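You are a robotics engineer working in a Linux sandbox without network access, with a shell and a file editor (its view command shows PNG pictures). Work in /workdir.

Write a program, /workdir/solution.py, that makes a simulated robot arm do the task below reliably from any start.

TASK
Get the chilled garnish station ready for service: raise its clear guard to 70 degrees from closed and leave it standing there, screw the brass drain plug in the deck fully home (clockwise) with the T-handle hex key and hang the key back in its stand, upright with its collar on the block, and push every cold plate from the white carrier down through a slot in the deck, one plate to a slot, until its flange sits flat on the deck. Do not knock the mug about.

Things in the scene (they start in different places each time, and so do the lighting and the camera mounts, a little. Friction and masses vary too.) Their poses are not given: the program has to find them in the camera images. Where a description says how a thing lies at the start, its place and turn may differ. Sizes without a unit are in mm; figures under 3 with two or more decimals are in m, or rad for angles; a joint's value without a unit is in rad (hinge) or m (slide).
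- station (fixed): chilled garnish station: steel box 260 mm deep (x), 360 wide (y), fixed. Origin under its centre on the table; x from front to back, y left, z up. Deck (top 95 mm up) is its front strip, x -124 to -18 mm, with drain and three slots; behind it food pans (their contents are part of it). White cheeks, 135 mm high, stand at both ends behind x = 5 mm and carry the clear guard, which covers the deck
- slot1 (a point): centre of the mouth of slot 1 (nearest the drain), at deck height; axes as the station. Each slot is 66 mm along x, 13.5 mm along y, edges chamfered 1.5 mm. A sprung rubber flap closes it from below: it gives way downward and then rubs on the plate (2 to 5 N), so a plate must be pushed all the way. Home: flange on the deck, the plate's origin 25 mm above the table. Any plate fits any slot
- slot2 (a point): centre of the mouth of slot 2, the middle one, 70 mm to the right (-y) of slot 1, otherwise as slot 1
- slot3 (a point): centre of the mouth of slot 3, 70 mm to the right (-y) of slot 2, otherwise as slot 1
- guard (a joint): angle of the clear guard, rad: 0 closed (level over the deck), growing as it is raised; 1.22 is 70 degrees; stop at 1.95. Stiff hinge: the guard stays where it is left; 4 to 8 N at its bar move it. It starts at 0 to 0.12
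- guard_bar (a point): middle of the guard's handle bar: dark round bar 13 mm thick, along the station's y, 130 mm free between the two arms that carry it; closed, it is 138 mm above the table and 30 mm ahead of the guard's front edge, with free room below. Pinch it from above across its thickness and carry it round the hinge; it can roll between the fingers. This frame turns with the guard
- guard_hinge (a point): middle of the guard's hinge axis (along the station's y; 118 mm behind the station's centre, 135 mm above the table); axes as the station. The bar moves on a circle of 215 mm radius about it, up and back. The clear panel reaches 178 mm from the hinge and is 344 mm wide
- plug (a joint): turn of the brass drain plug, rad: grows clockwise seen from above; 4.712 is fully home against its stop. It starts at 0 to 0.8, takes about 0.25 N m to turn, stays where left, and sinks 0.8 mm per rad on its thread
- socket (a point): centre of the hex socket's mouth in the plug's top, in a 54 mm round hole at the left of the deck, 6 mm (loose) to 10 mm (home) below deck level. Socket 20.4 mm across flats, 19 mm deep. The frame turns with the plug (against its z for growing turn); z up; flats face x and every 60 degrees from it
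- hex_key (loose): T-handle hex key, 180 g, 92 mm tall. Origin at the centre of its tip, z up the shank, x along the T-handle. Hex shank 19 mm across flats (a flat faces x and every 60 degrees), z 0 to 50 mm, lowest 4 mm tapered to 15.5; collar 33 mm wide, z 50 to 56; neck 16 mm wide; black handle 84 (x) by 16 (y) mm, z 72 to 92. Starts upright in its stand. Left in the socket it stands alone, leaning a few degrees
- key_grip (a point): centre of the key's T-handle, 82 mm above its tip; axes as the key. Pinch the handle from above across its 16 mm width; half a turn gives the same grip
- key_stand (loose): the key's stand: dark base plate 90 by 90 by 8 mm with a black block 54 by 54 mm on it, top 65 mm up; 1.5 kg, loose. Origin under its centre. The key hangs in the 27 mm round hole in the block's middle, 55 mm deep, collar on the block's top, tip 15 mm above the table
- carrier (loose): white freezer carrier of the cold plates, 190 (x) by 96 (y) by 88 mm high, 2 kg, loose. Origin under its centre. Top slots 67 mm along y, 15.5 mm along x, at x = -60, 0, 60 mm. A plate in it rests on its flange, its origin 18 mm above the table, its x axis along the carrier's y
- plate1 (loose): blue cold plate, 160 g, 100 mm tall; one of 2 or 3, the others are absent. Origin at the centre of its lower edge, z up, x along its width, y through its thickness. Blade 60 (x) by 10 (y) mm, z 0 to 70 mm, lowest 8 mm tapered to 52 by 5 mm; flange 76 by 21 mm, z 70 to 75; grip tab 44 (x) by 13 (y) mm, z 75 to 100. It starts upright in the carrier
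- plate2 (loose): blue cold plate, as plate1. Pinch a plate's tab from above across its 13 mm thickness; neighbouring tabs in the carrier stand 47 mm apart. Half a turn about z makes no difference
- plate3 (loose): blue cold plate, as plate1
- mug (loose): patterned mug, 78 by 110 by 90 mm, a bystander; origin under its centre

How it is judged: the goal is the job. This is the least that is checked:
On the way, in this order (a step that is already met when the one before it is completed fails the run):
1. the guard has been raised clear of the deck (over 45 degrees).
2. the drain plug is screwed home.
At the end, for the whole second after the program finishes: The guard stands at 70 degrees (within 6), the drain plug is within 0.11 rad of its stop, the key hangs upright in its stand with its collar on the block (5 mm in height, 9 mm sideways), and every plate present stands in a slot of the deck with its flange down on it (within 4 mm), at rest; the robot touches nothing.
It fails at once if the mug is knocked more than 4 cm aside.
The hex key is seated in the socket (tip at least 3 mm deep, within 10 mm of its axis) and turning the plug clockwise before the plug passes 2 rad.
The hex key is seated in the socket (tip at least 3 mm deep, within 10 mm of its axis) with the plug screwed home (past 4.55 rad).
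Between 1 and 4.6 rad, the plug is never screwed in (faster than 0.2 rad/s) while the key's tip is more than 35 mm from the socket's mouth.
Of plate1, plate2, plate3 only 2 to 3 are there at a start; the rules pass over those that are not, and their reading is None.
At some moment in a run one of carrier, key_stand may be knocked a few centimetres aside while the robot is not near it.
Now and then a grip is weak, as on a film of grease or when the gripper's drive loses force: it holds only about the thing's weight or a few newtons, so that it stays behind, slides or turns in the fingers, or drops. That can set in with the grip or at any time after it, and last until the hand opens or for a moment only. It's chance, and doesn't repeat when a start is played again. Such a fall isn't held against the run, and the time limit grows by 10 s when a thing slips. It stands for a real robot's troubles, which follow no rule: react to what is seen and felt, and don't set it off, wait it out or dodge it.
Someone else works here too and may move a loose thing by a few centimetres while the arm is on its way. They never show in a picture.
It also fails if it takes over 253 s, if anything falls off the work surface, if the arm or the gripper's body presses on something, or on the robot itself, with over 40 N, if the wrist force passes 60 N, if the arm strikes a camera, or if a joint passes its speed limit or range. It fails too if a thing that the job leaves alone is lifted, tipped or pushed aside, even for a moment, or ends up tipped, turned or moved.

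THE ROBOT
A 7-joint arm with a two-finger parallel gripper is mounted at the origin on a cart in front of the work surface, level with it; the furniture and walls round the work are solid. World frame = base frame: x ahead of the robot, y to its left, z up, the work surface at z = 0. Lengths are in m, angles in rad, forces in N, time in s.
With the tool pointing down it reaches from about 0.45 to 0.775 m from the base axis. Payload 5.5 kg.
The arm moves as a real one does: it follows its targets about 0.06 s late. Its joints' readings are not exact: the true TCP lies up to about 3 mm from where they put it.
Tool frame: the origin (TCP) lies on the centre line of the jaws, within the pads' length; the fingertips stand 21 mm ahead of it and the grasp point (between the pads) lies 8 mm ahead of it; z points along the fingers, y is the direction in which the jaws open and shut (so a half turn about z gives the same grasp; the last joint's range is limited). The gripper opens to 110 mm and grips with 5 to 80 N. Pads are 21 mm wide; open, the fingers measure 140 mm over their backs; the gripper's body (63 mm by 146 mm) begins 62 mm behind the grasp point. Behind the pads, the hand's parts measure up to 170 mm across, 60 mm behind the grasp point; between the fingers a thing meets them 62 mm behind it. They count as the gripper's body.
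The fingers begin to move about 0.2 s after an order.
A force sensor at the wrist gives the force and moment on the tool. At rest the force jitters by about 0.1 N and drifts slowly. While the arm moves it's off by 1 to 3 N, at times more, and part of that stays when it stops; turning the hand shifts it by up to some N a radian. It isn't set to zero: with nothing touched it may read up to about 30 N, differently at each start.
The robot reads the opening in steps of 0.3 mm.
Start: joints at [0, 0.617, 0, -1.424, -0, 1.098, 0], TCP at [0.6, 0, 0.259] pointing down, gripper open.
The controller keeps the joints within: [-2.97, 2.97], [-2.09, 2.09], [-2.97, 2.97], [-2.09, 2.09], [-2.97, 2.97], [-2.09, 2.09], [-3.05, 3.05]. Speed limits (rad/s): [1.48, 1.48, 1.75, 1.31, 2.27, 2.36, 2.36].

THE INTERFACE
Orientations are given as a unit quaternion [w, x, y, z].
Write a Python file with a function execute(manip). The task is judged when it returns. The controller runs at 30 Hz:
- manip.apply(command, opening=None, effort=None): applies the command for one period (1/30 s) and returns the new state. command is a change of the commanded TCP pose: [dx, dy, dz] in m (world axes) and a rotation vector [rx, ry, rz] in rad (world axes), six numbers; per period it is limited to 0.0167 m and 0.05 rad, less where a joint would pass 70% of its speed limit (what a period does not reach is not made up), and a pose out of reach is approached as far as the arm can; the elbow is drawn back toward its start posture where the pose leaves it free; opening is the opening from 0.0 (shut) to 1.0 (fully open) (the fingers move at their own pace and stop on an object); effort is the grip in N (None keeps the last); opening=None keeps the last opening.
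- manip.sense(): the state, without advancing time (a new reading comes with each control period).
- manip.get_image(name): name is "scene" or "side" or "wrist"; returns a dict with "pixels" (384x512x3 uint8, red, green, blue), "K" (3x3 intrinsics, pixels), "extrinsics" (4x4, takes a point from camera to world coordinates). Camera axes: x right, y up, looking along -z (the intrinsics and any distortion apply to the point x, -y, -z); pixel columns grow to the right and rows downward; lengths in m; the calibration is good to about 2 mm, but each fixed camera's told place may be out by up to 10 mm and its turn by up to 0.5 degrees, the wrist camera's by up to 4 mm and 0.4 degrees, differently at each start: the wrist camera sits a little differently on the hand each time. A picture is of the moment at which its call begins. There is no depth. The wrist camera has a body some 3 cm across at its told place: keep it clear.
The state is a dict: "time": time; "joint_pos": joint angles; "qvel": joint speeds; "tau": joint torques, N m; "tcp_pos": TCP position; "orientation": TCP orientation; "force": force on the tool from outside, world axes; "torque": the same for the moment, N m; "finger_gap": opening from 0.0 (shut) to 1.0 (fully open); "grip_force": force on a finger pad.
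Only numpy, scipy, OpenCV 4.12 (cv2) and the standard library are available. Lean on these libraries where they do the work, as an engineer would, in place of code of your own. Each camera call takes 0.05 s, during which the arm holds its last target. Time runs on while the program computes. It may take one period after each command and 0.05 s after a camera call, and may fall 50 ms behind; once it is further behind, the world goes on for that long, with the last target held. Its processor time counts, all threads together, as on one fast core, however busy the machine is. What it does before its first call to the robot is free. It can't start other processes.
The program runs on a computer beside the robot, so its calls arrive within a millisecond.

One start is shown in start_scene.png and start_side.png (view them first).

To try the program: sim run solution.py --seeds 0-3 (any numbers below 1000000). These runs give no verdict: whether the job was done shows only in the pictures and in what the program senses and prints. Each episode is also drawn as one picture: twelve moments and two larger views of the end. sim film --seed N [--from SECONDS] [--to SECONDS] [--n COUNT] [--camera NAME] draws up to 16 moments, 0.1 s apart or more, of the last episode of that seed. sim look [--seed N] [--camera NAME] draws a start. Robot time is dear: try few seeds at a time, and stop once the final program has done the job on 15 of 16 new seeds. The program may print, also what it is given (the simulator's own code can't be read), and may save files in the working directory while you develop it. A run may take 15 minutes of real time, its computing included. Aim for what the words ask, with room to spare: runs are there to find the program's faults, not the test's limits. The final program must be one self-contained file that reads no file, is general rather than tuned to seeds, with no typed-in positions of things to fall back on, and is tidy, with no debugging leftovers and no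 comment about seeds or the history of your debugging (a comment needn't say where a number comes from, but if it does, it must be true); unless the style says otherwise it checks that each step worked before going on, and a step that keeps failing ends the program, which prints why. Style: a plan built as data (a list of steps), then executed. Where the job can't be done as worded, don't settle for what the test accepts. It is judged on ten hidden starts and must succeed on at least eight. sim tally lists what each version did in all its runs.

```bash
cd /workdir; ls -la; sim --help; nproc; python3 -c "import cv2,scipy,numpy;print(cv2.__version__,scipy.__version__,numpy.__version__)"
```

View /workdir/start_scene.png

View /workdir/start_side.png

```text
total 528
drwxr-xr-x  3 agent agent   4096 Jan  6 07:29 .
drwxr-xr-x 23 root  root    4096 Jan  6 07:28 ..
drwxr-xr-x  2 agent agent   4096 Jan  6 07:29 pics
-rw-r--r--  1 agent agent 288168 Jan  1  1970 start_scene.png
-rw-r--r--  1 agent agent 236580 Jan  1  1970 start_side.png
usage: sim [-h] {run,look,film,tally} ...

positional arguments:
  {run,look,film,tally}

options:
  -h, --help            show this help message and exit
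4
4.12.0 1.16.1 2.3.5
```

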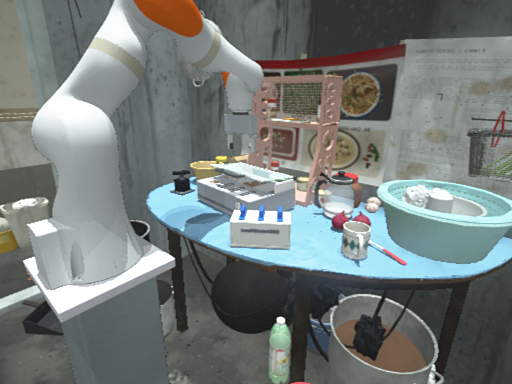

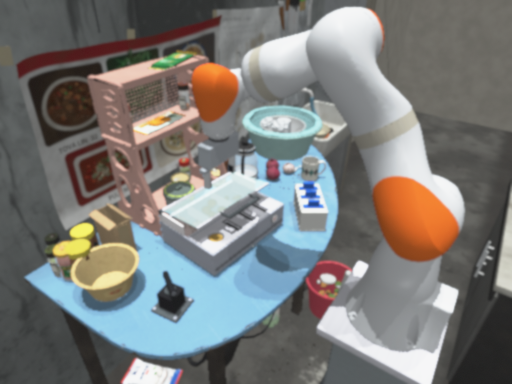

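```bash
cd /workdir; for c in run look film tally; do sim $c --help; done; ls pics; sim look --seed 1; sim look --seed 1 --camera wrist; ls pics
```

```text
usage: sim run [-h] [--seeds SEEDS] [--film] program

positional arguments:
  program

options:
  -h, --help     show this help message and exit
  --seeds SEEDS
  --film
usage: sim look [-h] [--seed SEED] [--camera CAMERA]

options:
  -h, --help       show this help message and exit
  --seed SEED
  --camera CAMERA
usage: sim film [-h] [--seed SEED] [--from START] [--to STOP] [--n N]
                [--camera CAMERA]

options:
  -h, --help       show this help message and exit
  --seed SEED
  --from START
  --to STOP
  --n N
  --camera CAMERA
usage: sim tally [-h] [program]

positional arguments:
  program

options:
  -h, --help  show this help message and exit
picture: /workdir/pics/look_1.png
picture: /workdir/pics/look_2.png
look_1.png
look_2.png
```

View /workdir/pics/look_1.png

View /workdir/pics/look_2.png

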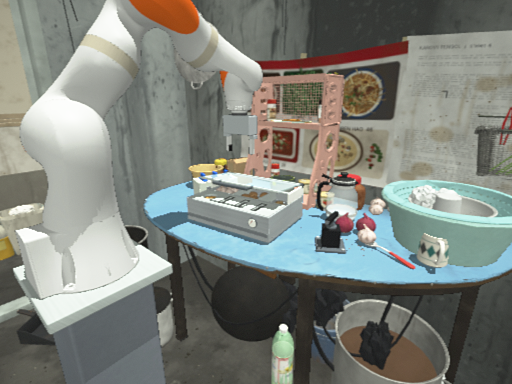

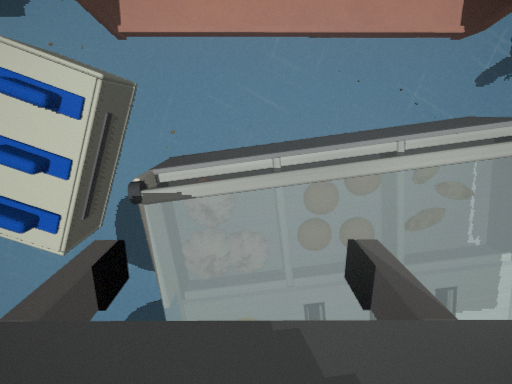

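```bash
cd /workdir; for s in 2 3 4 5 6 7 8 9 10 11 12 13; do sim look --seed $s --camera side; done; python3 -c "
import cv2,numpy as np
im=[cv2.imread(f'pics/look_{i}.png') for i in range(3,15)]
print(im[0].shape)
cv2.imwrite('m.png',np.vstack([np.hstack(im[i:i+4]) for i in (0,4,8)]))"
```

View /workdir/m.png

```text
picture: /workdir/pics/look_3.png
picture: /workdir/pics/look_4.png
picture: /workdir/pics/look_5.png
picture: /workdir/pics/look_6.png
picture: /workdir/pics/look_7.png
picture: /workdir/pics/look_8.png
picture: /workdir/pics/look_9.png
picture: /workdir/pics/look_10.png
picture: /workdir/pics/look_11.png
picture: /workdir/pics/look_12.png
picture: /workdir/pics/look_13.png
picture: /workdir/pics/look_14.png
(384, 512, 3)
```

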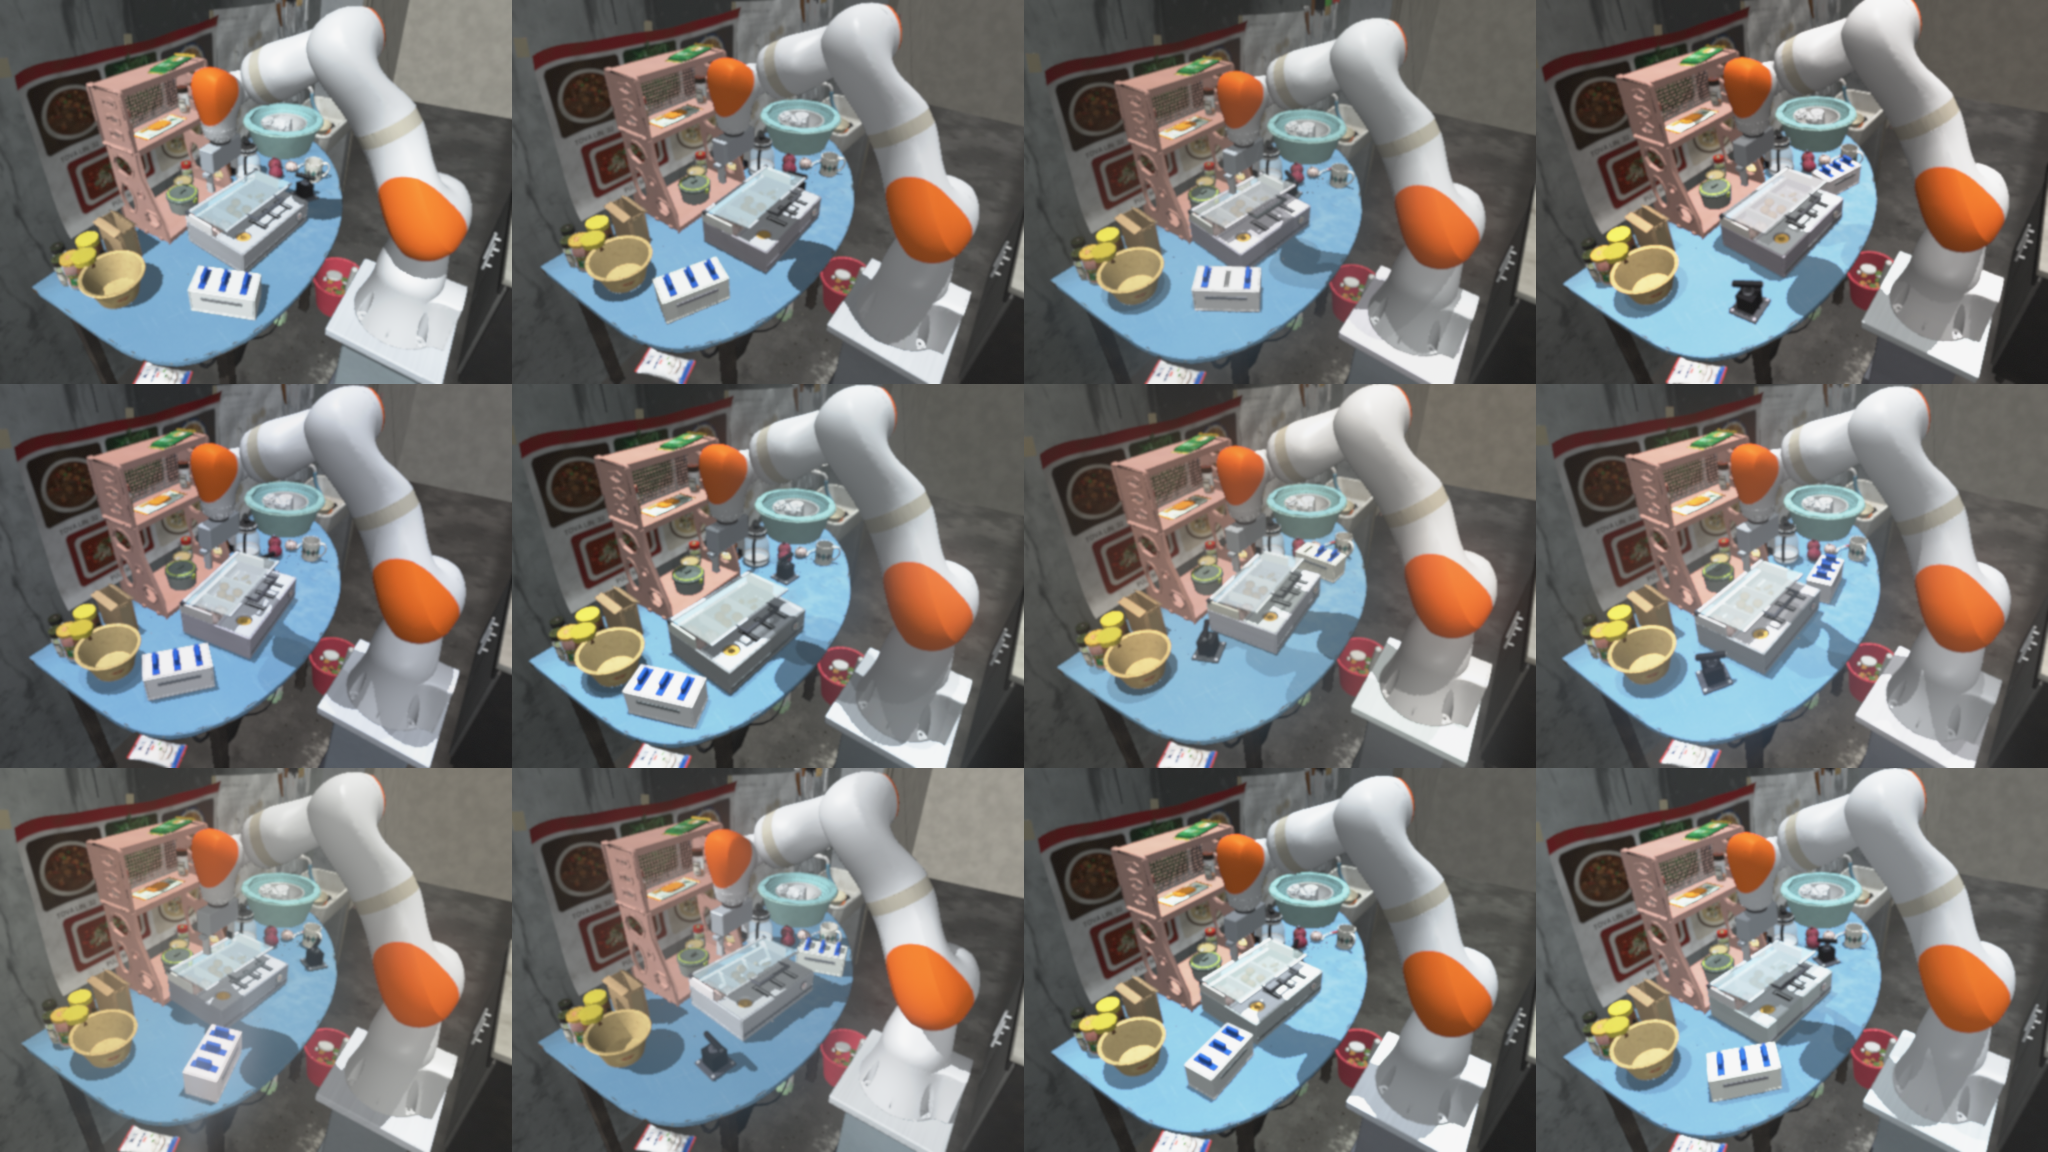

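```bash
cd /workdir; mkdir -p data; cat > survey.py <<'E'
import numpy as np, pickle, time, os
from scipy.spatial.transform import Rotation as Rot
def R_of(s):
    q=s['orientation']; return Rot.from_quat([q[1],q[2],q[3],q[0]])
def execute(m):
    s=m.sense(); print(s)
    p=np.array(s['tcp_pos']); R=R_of(s); R0=R
    out=[]
    def snap(n):
        s=m.sense(); im=m.get_image(n); out.append((n,im,s))
        return im,s
    for n in ('scene','side','wrist'):
        im,s=snap(n); print(n,im.keys(),im['K'],im['extrinsics'])
    T=np.eye(4);T[:3,:3]=R.as_matrix();T[:3,3]=p
    print(np.linalg.inv(T)@im['extrinsics'])
    def go(pt,Rt):
        nonlocal p,R
        d=np.array(pt)-p; rv=(Rt*R.inv()).as_rotvec()
        n=int(max(np.linalg.norm(d)/0.006,np.linalg.norm(rv)/0.02,10))
        u=np.linspace(0,1,n+1); u=u*u*(3-2*u)
        for k in np.diff(u): s=m.apply(np.r_[d*k,rv*k])
        for _ in range(8): s=m.apply(np.zeros(6))
        p=np.array(pt);R=Rt
        print(round(s['time'],2),np.round(np.array(s['tcp_pos'])-p,4),np.round((R_of(s)*R.inv()).as_rotvec(),4),np.round(s['joint_pos'],2),np.round(s['force'],1),np.round(s['torque'],2))
    for pt,yaw in [((0.47,0,0.40),0),((0.43,0,0.28),0),((0.42,0.28,0.38),0.6),((0.42,0.28,0.25),0.6),((0.46,0,0.38),0),((0.42,-0.28,0.38),-0.6),((0.42,-0.28,0.25),-0.6)]:
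        go(pt,Rot.from_euler('z',yaw)*R0); snap('wrist')
    snap('scene');snap('side')
    k=len(os.listdir('data'))
    pickle.dump(out,open(f'data/s_{k}_{int(time.time()*1000)%100000}.pkl','wb'))
E
time sim run survey.py --seeds 0-1; ls data pics
```

```text
seed 0: ran (11.83 s)
  peaks (forces smoothed over 0.04 s; joint_speed as a share of its limit): {'wrist_N': 2.98, 'joint_speed': 0.47}
  printed:
    {'time': 0.0, 'joint_pos': array([-2.82758353e-06,  6.17298637e-01,  5.46289262e-06, -1.42439851e+00,
           -1.40299542e-07,  1.09829046e+00,  5.27367903e-06]), 'qvel': array([-0.0013478 , -0.00062047, -0.00058825, -0.00011877,  0.00028201,
            0.00211878,  0.00012112]), 'tau': array([-5.40729129e-02, -6.03375951e+01, -4.96463594e-01,  2.47697182e+01,
           -6.47226784e-01, -1.41909177e-02,  5.23139222e-02]), 'tcp_pos': array([5.99995783e-01, 1.26438063e-06, 2.58511572e-01]), 'orientation': array([8.02525131e-04, 1.79267874e-06, 9.99999678e-01, 1.52133467e-06]), 'force': array([  9.58058698,  18.81097517, -31.53371285]), 'torque': array([ 0.93489745, -0.40541486,  0.04097789]), 'grip_force': 0.0, 'finger_gap': 0.9998552036199095}
    scene dict_keys(['pixels', 'K', 'extrinsics']) [[284.33846706   0.         257.03350026]
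     [  0.         284.33846706 188.65365351]
     [  0.           0.           1.        ]] [[ 0.6474942   0.24609052 -0.72124248 -0.24174941]
     [-0.76130574  0.16649535 -0.62665211 -0.82631232]
     [-0.03412962  0.95483965  0.29515489  0.44026697]
     [ 0.          0.          0.          1.        ]]
    side dict_keys(['pixels', 'K', 'extrinsics']) [[367.56032917   0.         254.13886785]
     [  0.         367.56032917 194.18427223]
     [  0.           0.           1.        ]] [[-0.84126647  0.2959537  -0.4524181  -0.05836681]
     [-0.54049973 -0.47813572  0.69227616  0.78190516]
     [-0.01143557  0.82692058  0.56220244  0.85938138]
     [ 0.          0.          0.          1.        ]]
    wrist dict_keys(['pixels', 'K', 'extrinsics']) [[300.98392717   0.         249.22477725]
     [  0.         300.98392717 196.35059696]
     [  0.           0.           1.        ]] [[ 1.09675023e-03  9.62084864e-01  2.72748072e-01  6.68630941e-01]
     [-9.99999173e-01  8.71846768e-04  9.45776581e-04 -3.63699307e-03]
     [ 6.72122809e-04 -2.72748884e-01  9.62085025e-01  3.75812866e-01]
     [ 0.00000000e+00  0.00000000e+00  0.00000000e+00  1.00000000e+00]]
    [[-1.10141540e-03 -9.61645846e-01 -2.74291912e-01 -6.88233571e-02]
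     [-9.99999167e-01  8.74463166e-04  9.49683888e-04 -3.63765429e-03]
     [-6.73401393e-04  2.74292729e-01 -9.61646008e-01 -1.17190991e-01]
     [ 0.00000000e+00  0.00000000e+00  0.00000000e+00  1.00000000e+00]]
    1.48 [-0. -0.  0.] [-0. -0.  0.] [-0.    0.2  -0.   -1.64  0.    1.29 -0.  ] [  9.5  18.8 -31.5] [ 0.94 -0.4   0.04]
    2.5 [-0. -0. -0.] [-0.  0.  0.] [-0.    0.24  0.   -1.93  0.    0.97 -0.  ] [  9.4  18.9 -31.5] [ 0.95 -0.4   0.04]
    4.45 [ 0.  0. -0.] [ 0. -0.  0.] [ 0.43  0.3   0.19 -1.58 -0.06  1.27  0.04] [  7.3  18.6 -31.7] [ 0.91 -0.15  0.12]
    5.47 [-0. -0. -0.] [-0.  0.  0.] [ 0.49  0.44  0.13 -1.75 -0.07  0.96  0.04] [  7.2  18.6 -31.5] [ 0.92 -0.15  0.13]
    7.48 [-0. -0. -0.] [-0.  0. -0.] [ 0.1   0.2  -0.12 -1.71  0.02  1.24 -0.02] [  9.7  18.9 -31.7] [ 0.94 -0.4   0.05]
    9.37 [-0. -0. -0.] [ 0.  0. -0.] [-0.38  0.3  -0.26 -1.58  0.08  1.27 -0.05] [ 11.8  17.8 -31.6] [ 0.81 -0.63 -0.05]
    10.38 [-0. -0. -0.] [ 0.  0. -0.] [-0.45  0.44 -0.17 -1.75  0.09  0.96 -0.06] [ 11.6  17.7 -31.5] [ 0.81 -0.63 -0.06]
seed 1: ran (11.83 s)
  peaks (forces smoothed over 0.04 s; joint_speed as a share of its limit): {'wrist_N': 2.99, 'joint_speed': 0.47}
  printed:
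    {'time': 0.0, 'joint_pos': array([ 6.25321760e-07,  6.17301801e-01,  6.47509390e-07, -1.42440194e+00,
            8.35103768e-07,  1.09829959e+00, -1.55124044e-06]), 'qvel': array([-0.00119309, -0.00022756,  0.00143025,  0.00079649,  0.00041482,
            0.00131571,  0.00042422]), 'tau': array([-4.64345910e-02, -6.02807587e+01, -4.69140279e-01,  2.48373755e+01,
           -5.96597668e-01,  7.63823015e-03,  5.14240176e-02]), 'tcp_pos': array([5.99991539e-01, 9.25223299e-07, 2.58508443e-01]), 'orientation': array([ 7.94657867e-04, -1.16239844e-06,  9.99999684e-01,  5.59196661e-07]), 'force': array([  2.91097088, -17.64993395,  -8.12375551]), 'torque': array([-0.12825841, -0.14993317,  0.26945777]), 'grip_force': 0.0, 'finger_gap': 0.9998552036199095}
    scene dict_keys(['pixels', 'K', 'extrinsics']) [[284.33846706   0.         257.03350026]
     [  0.         284.33846706 188.65365351]
     [  0.           0.           1.        ]] [[ 0.65222289  0.2271232  -0.72320146 -0.22384785]
     [-0.7580135   0.18967411 -0.62405069 -0.8067591 ]
     [-0.00456379  0.95521662  0.29587225  0.43910527]
     [ 0.          0.          0.          1.        ]]
    side dict_keys(['pixels', 'K', 'extrinsics']) [[367.56032917   0.         254.13886785]
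     [  0.         367.56032917 194.18427223]
     [  0.           0.           1.        ]] [[-0.8515936   0.29880813 -0.43069948 -0.04067291]
     [-0.52418178 -0.49272793  0.69458812  0.78648096]
     [-0.00466909  0.81727162  0.57623373  0.88306464]
     [ 0.          0.          0.          1.        ]]
    wrist dict_keys(['pixels', 'K', 'extrinsics']) [[300.98392717   0.         249.22477725]
     [  0.         300.98392717 196.35059696]
     [  0.           0.           1.        ]] [[ 1.09675023e-03  9.62084864e-01  2.72748072e-01  6.68630695e-01]
     [-9.99999173e-01  8.71846768e-04  9.45776581e-04 -3.63967484e-03]
     [ 6.72122809e-04 -2.72748884e-01  9.62085025e-01  3.75813994e-01]
     [ 0.00000000e+00  0.00000000e+00  0.00000000e+00  1.00000000e+00]]
    [[-1.09549315e-03 -9.61650167e-01 -2.74276786e-01 -6.88254963e-02]
     [-9.99999174e-01  8.69304725e-04  9.46216467e-04 -3.64062872e-03]
     [-6.71499118e-04  2.74277597e-01 -9.61650326e-01 -1.17196317e-01]
     [ 0.00000000e+00  0.00000000e+00  0.00000000e+00  1.00000000e+00]]
    1.48 [-0. -0.  0.] [ 0. -0. -0.] [-0.    0.2   0.   -1.64  0.    1.29 -0.  ] [  3.1 -17.7  -8.1] [-0.14 -0.15  0.27]
    2.5 [-0. -0. -0.] [-0.  0.  0.] [ 0.    0.24  0.   -1.93 -0.    0.97  0.  ] [  2.9 -17.4  -8.1] [-0.13 -0.14  0.26]
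    4.45 [ 0.  0. -0.] [ 0. -0.  0.] [ 0.43  0.3   0.19 -1.58 -0.06  1.27  0.04] [  3.7 -16.4  -8.2] [-0.05 -0.16  0.28]
    5.47 [-0.  0. -0.] [-0.  0.  0.] [ 0.49  0.44  0.13 -1.75 -0.07  0.96  0.04] [  3.8 -16.2  -8. ] [-0.05 -0.15  0.28]
    7.48 [ 0. -0.  0.] [-0. -0. -0.] [ 0.1   0.2  -0.12 -1.71  0.02  1.24 -0.02] [  2.9 -17.5  -8.1] [-0.13 -0.14  0.27]
    9.37 [ 0. -0. -0.] [ 0. -0. -0.] [-0.38  0.3  -0.26 -1.58  0.08  1.27 -0.05] [  1.5 -18.1  -8. ] [-0.2  -0.09  0.17]
    10.38 [-0. -0. -0.] [ 0.  0. -0.] [-0.45  0.44 -0.17 -1.75  0.09  0.96 -0.06] [  1.7 -18.2  -8.1] [-0.19 -0.09  0.16]
seed 0 drawn, picture: /workdir/pics/film_2_0.png
seed 1 drawn, picture: /workdir/pics/film_2_1.png
2 run
data:
s_0_81078.pkl
s_1_89953.pkl

pics:
film_2_0.png
film_2_1.png
look_1.png
look_10.png
look_11.png
look_12.png
look_13.png
look_14.png
look_2.png
look_3.png
look_4.png
look_5.png
look_6.png
look_7.png
look_8.png
look_9.png

real	2m20.224s
user	0m0.087s
sys	0m0.018s
```

```bash
cd /workdir; cat > mont.py <<'E'
import pickle,sys,cv2,numpy as np
d=pickle.load(open(sys.argv[1],'rb'))
im=[x[1]['pixels'][...,::-1] for x in d if x[0]=='wrist']
while len(im)%4: im.append(im[0]*0)
cv2.imwrite(sys.argv[2],np.vstack([np.hstack(im[i:i+4]) for i in range(0,len(im),4)]))
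E
python3 mont.py data/s_0* a.png; python3 mont.py data/s_1* b.png
```

View /workdir/a.png

View /workdir/b.png

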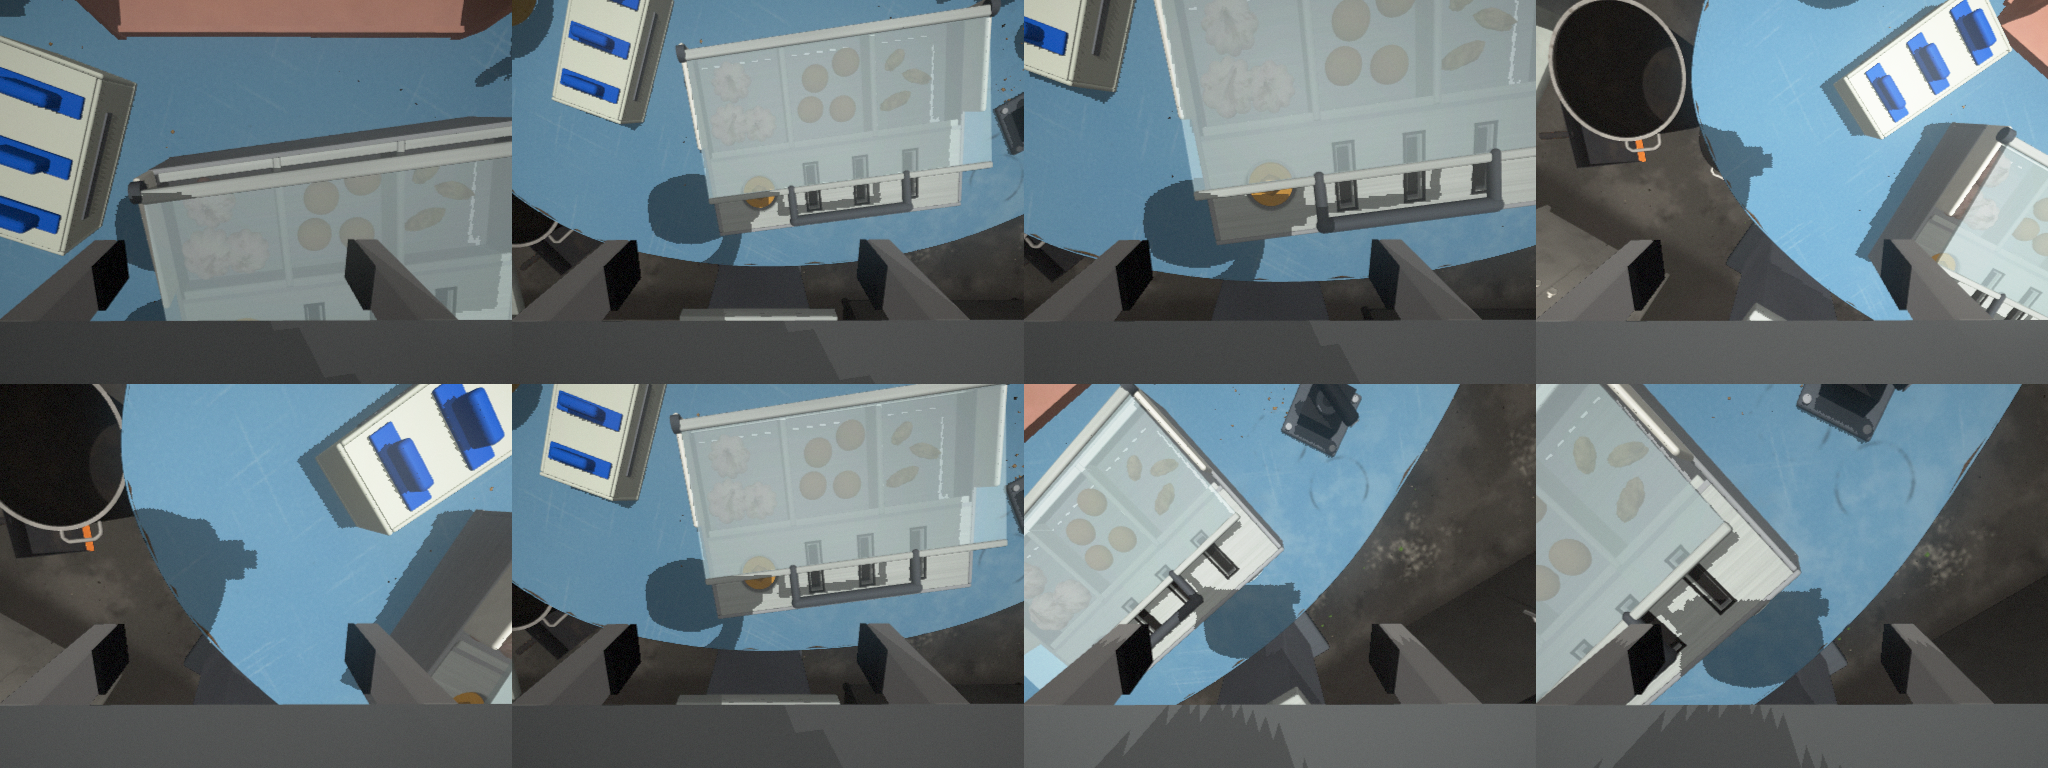

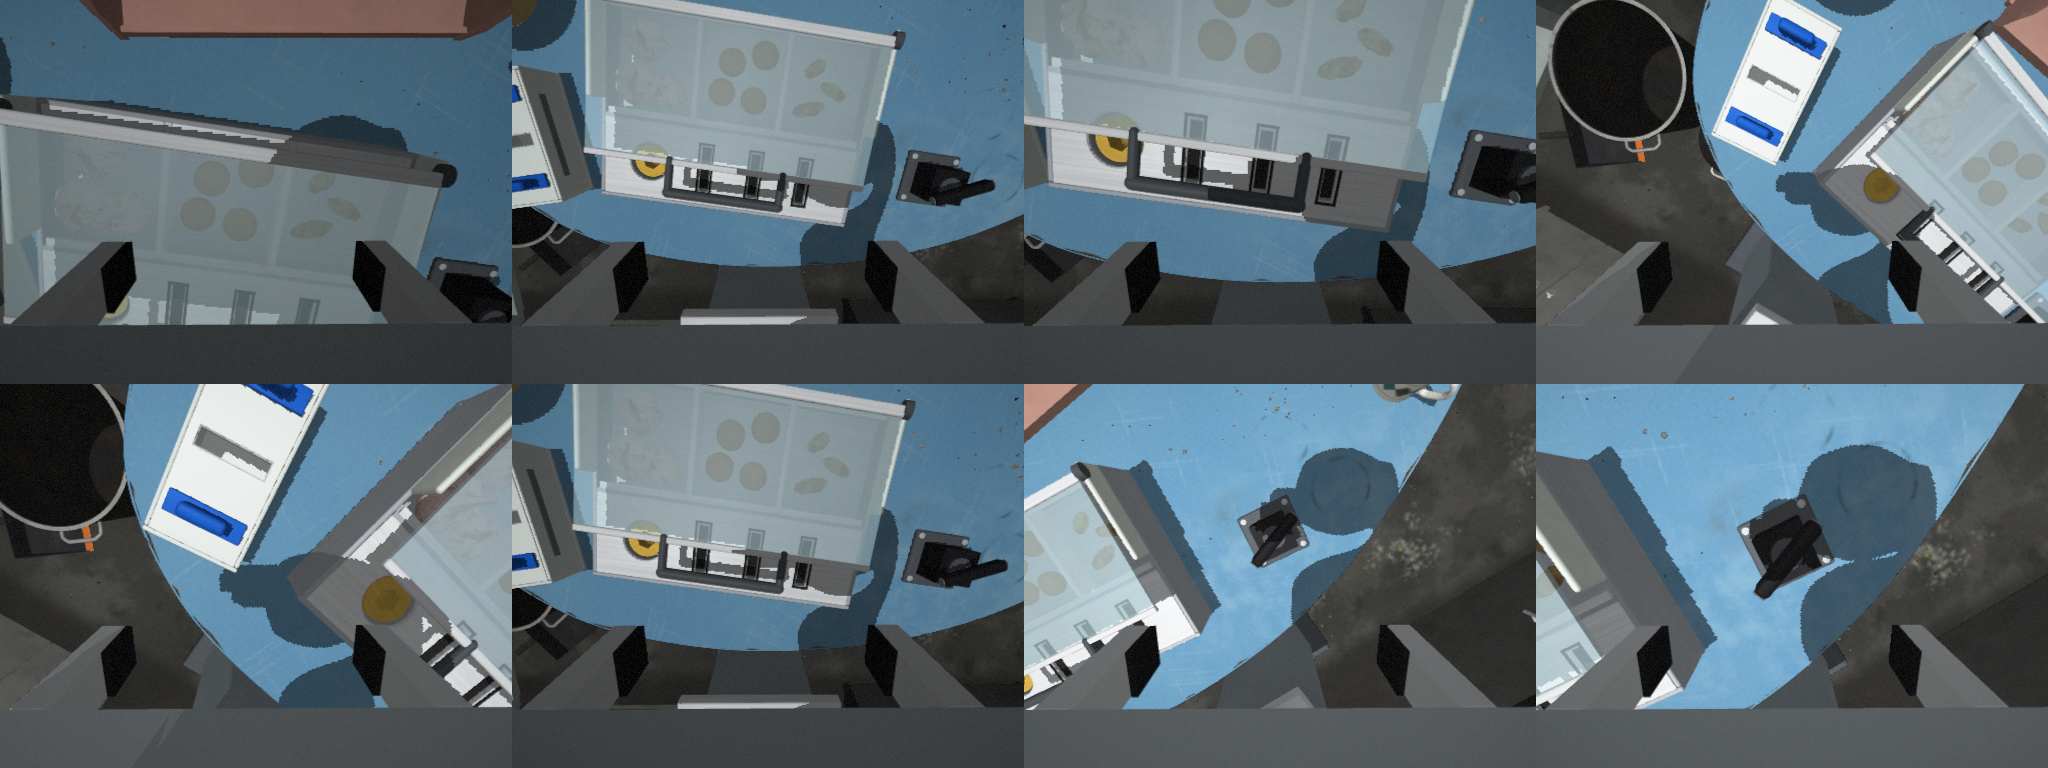

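```bash
cd /workdir; cat > z.py <<'E'
import pickle,glob,cv2,numpy as np
A=[x for x in pickle.load(open(glob.glob('data/s_0*')[0],'rb')) if x[0]=='wrist']
B=[x for x in pickle.load(open(glob.glob('data/s_1*')[0],'rb')) if x[0]=='wrist']
def up(x,f=2): 
    p=x[1]['pixels'][...,::-1]; p=(255*(p/255.)**0.7).astype(np.uint8)
    return cv2.resize(p,None,fx=f,fy=f,interpolation=cv2.INTER_CUBIC)
cv2.imwrite('a.png',np.vstack([np.hstack([up(A[2]),up(B[2])]),np.hstack([up(A[4]),up(B[7])])]))
E
python3 z.py
```

View /workdir/a.png

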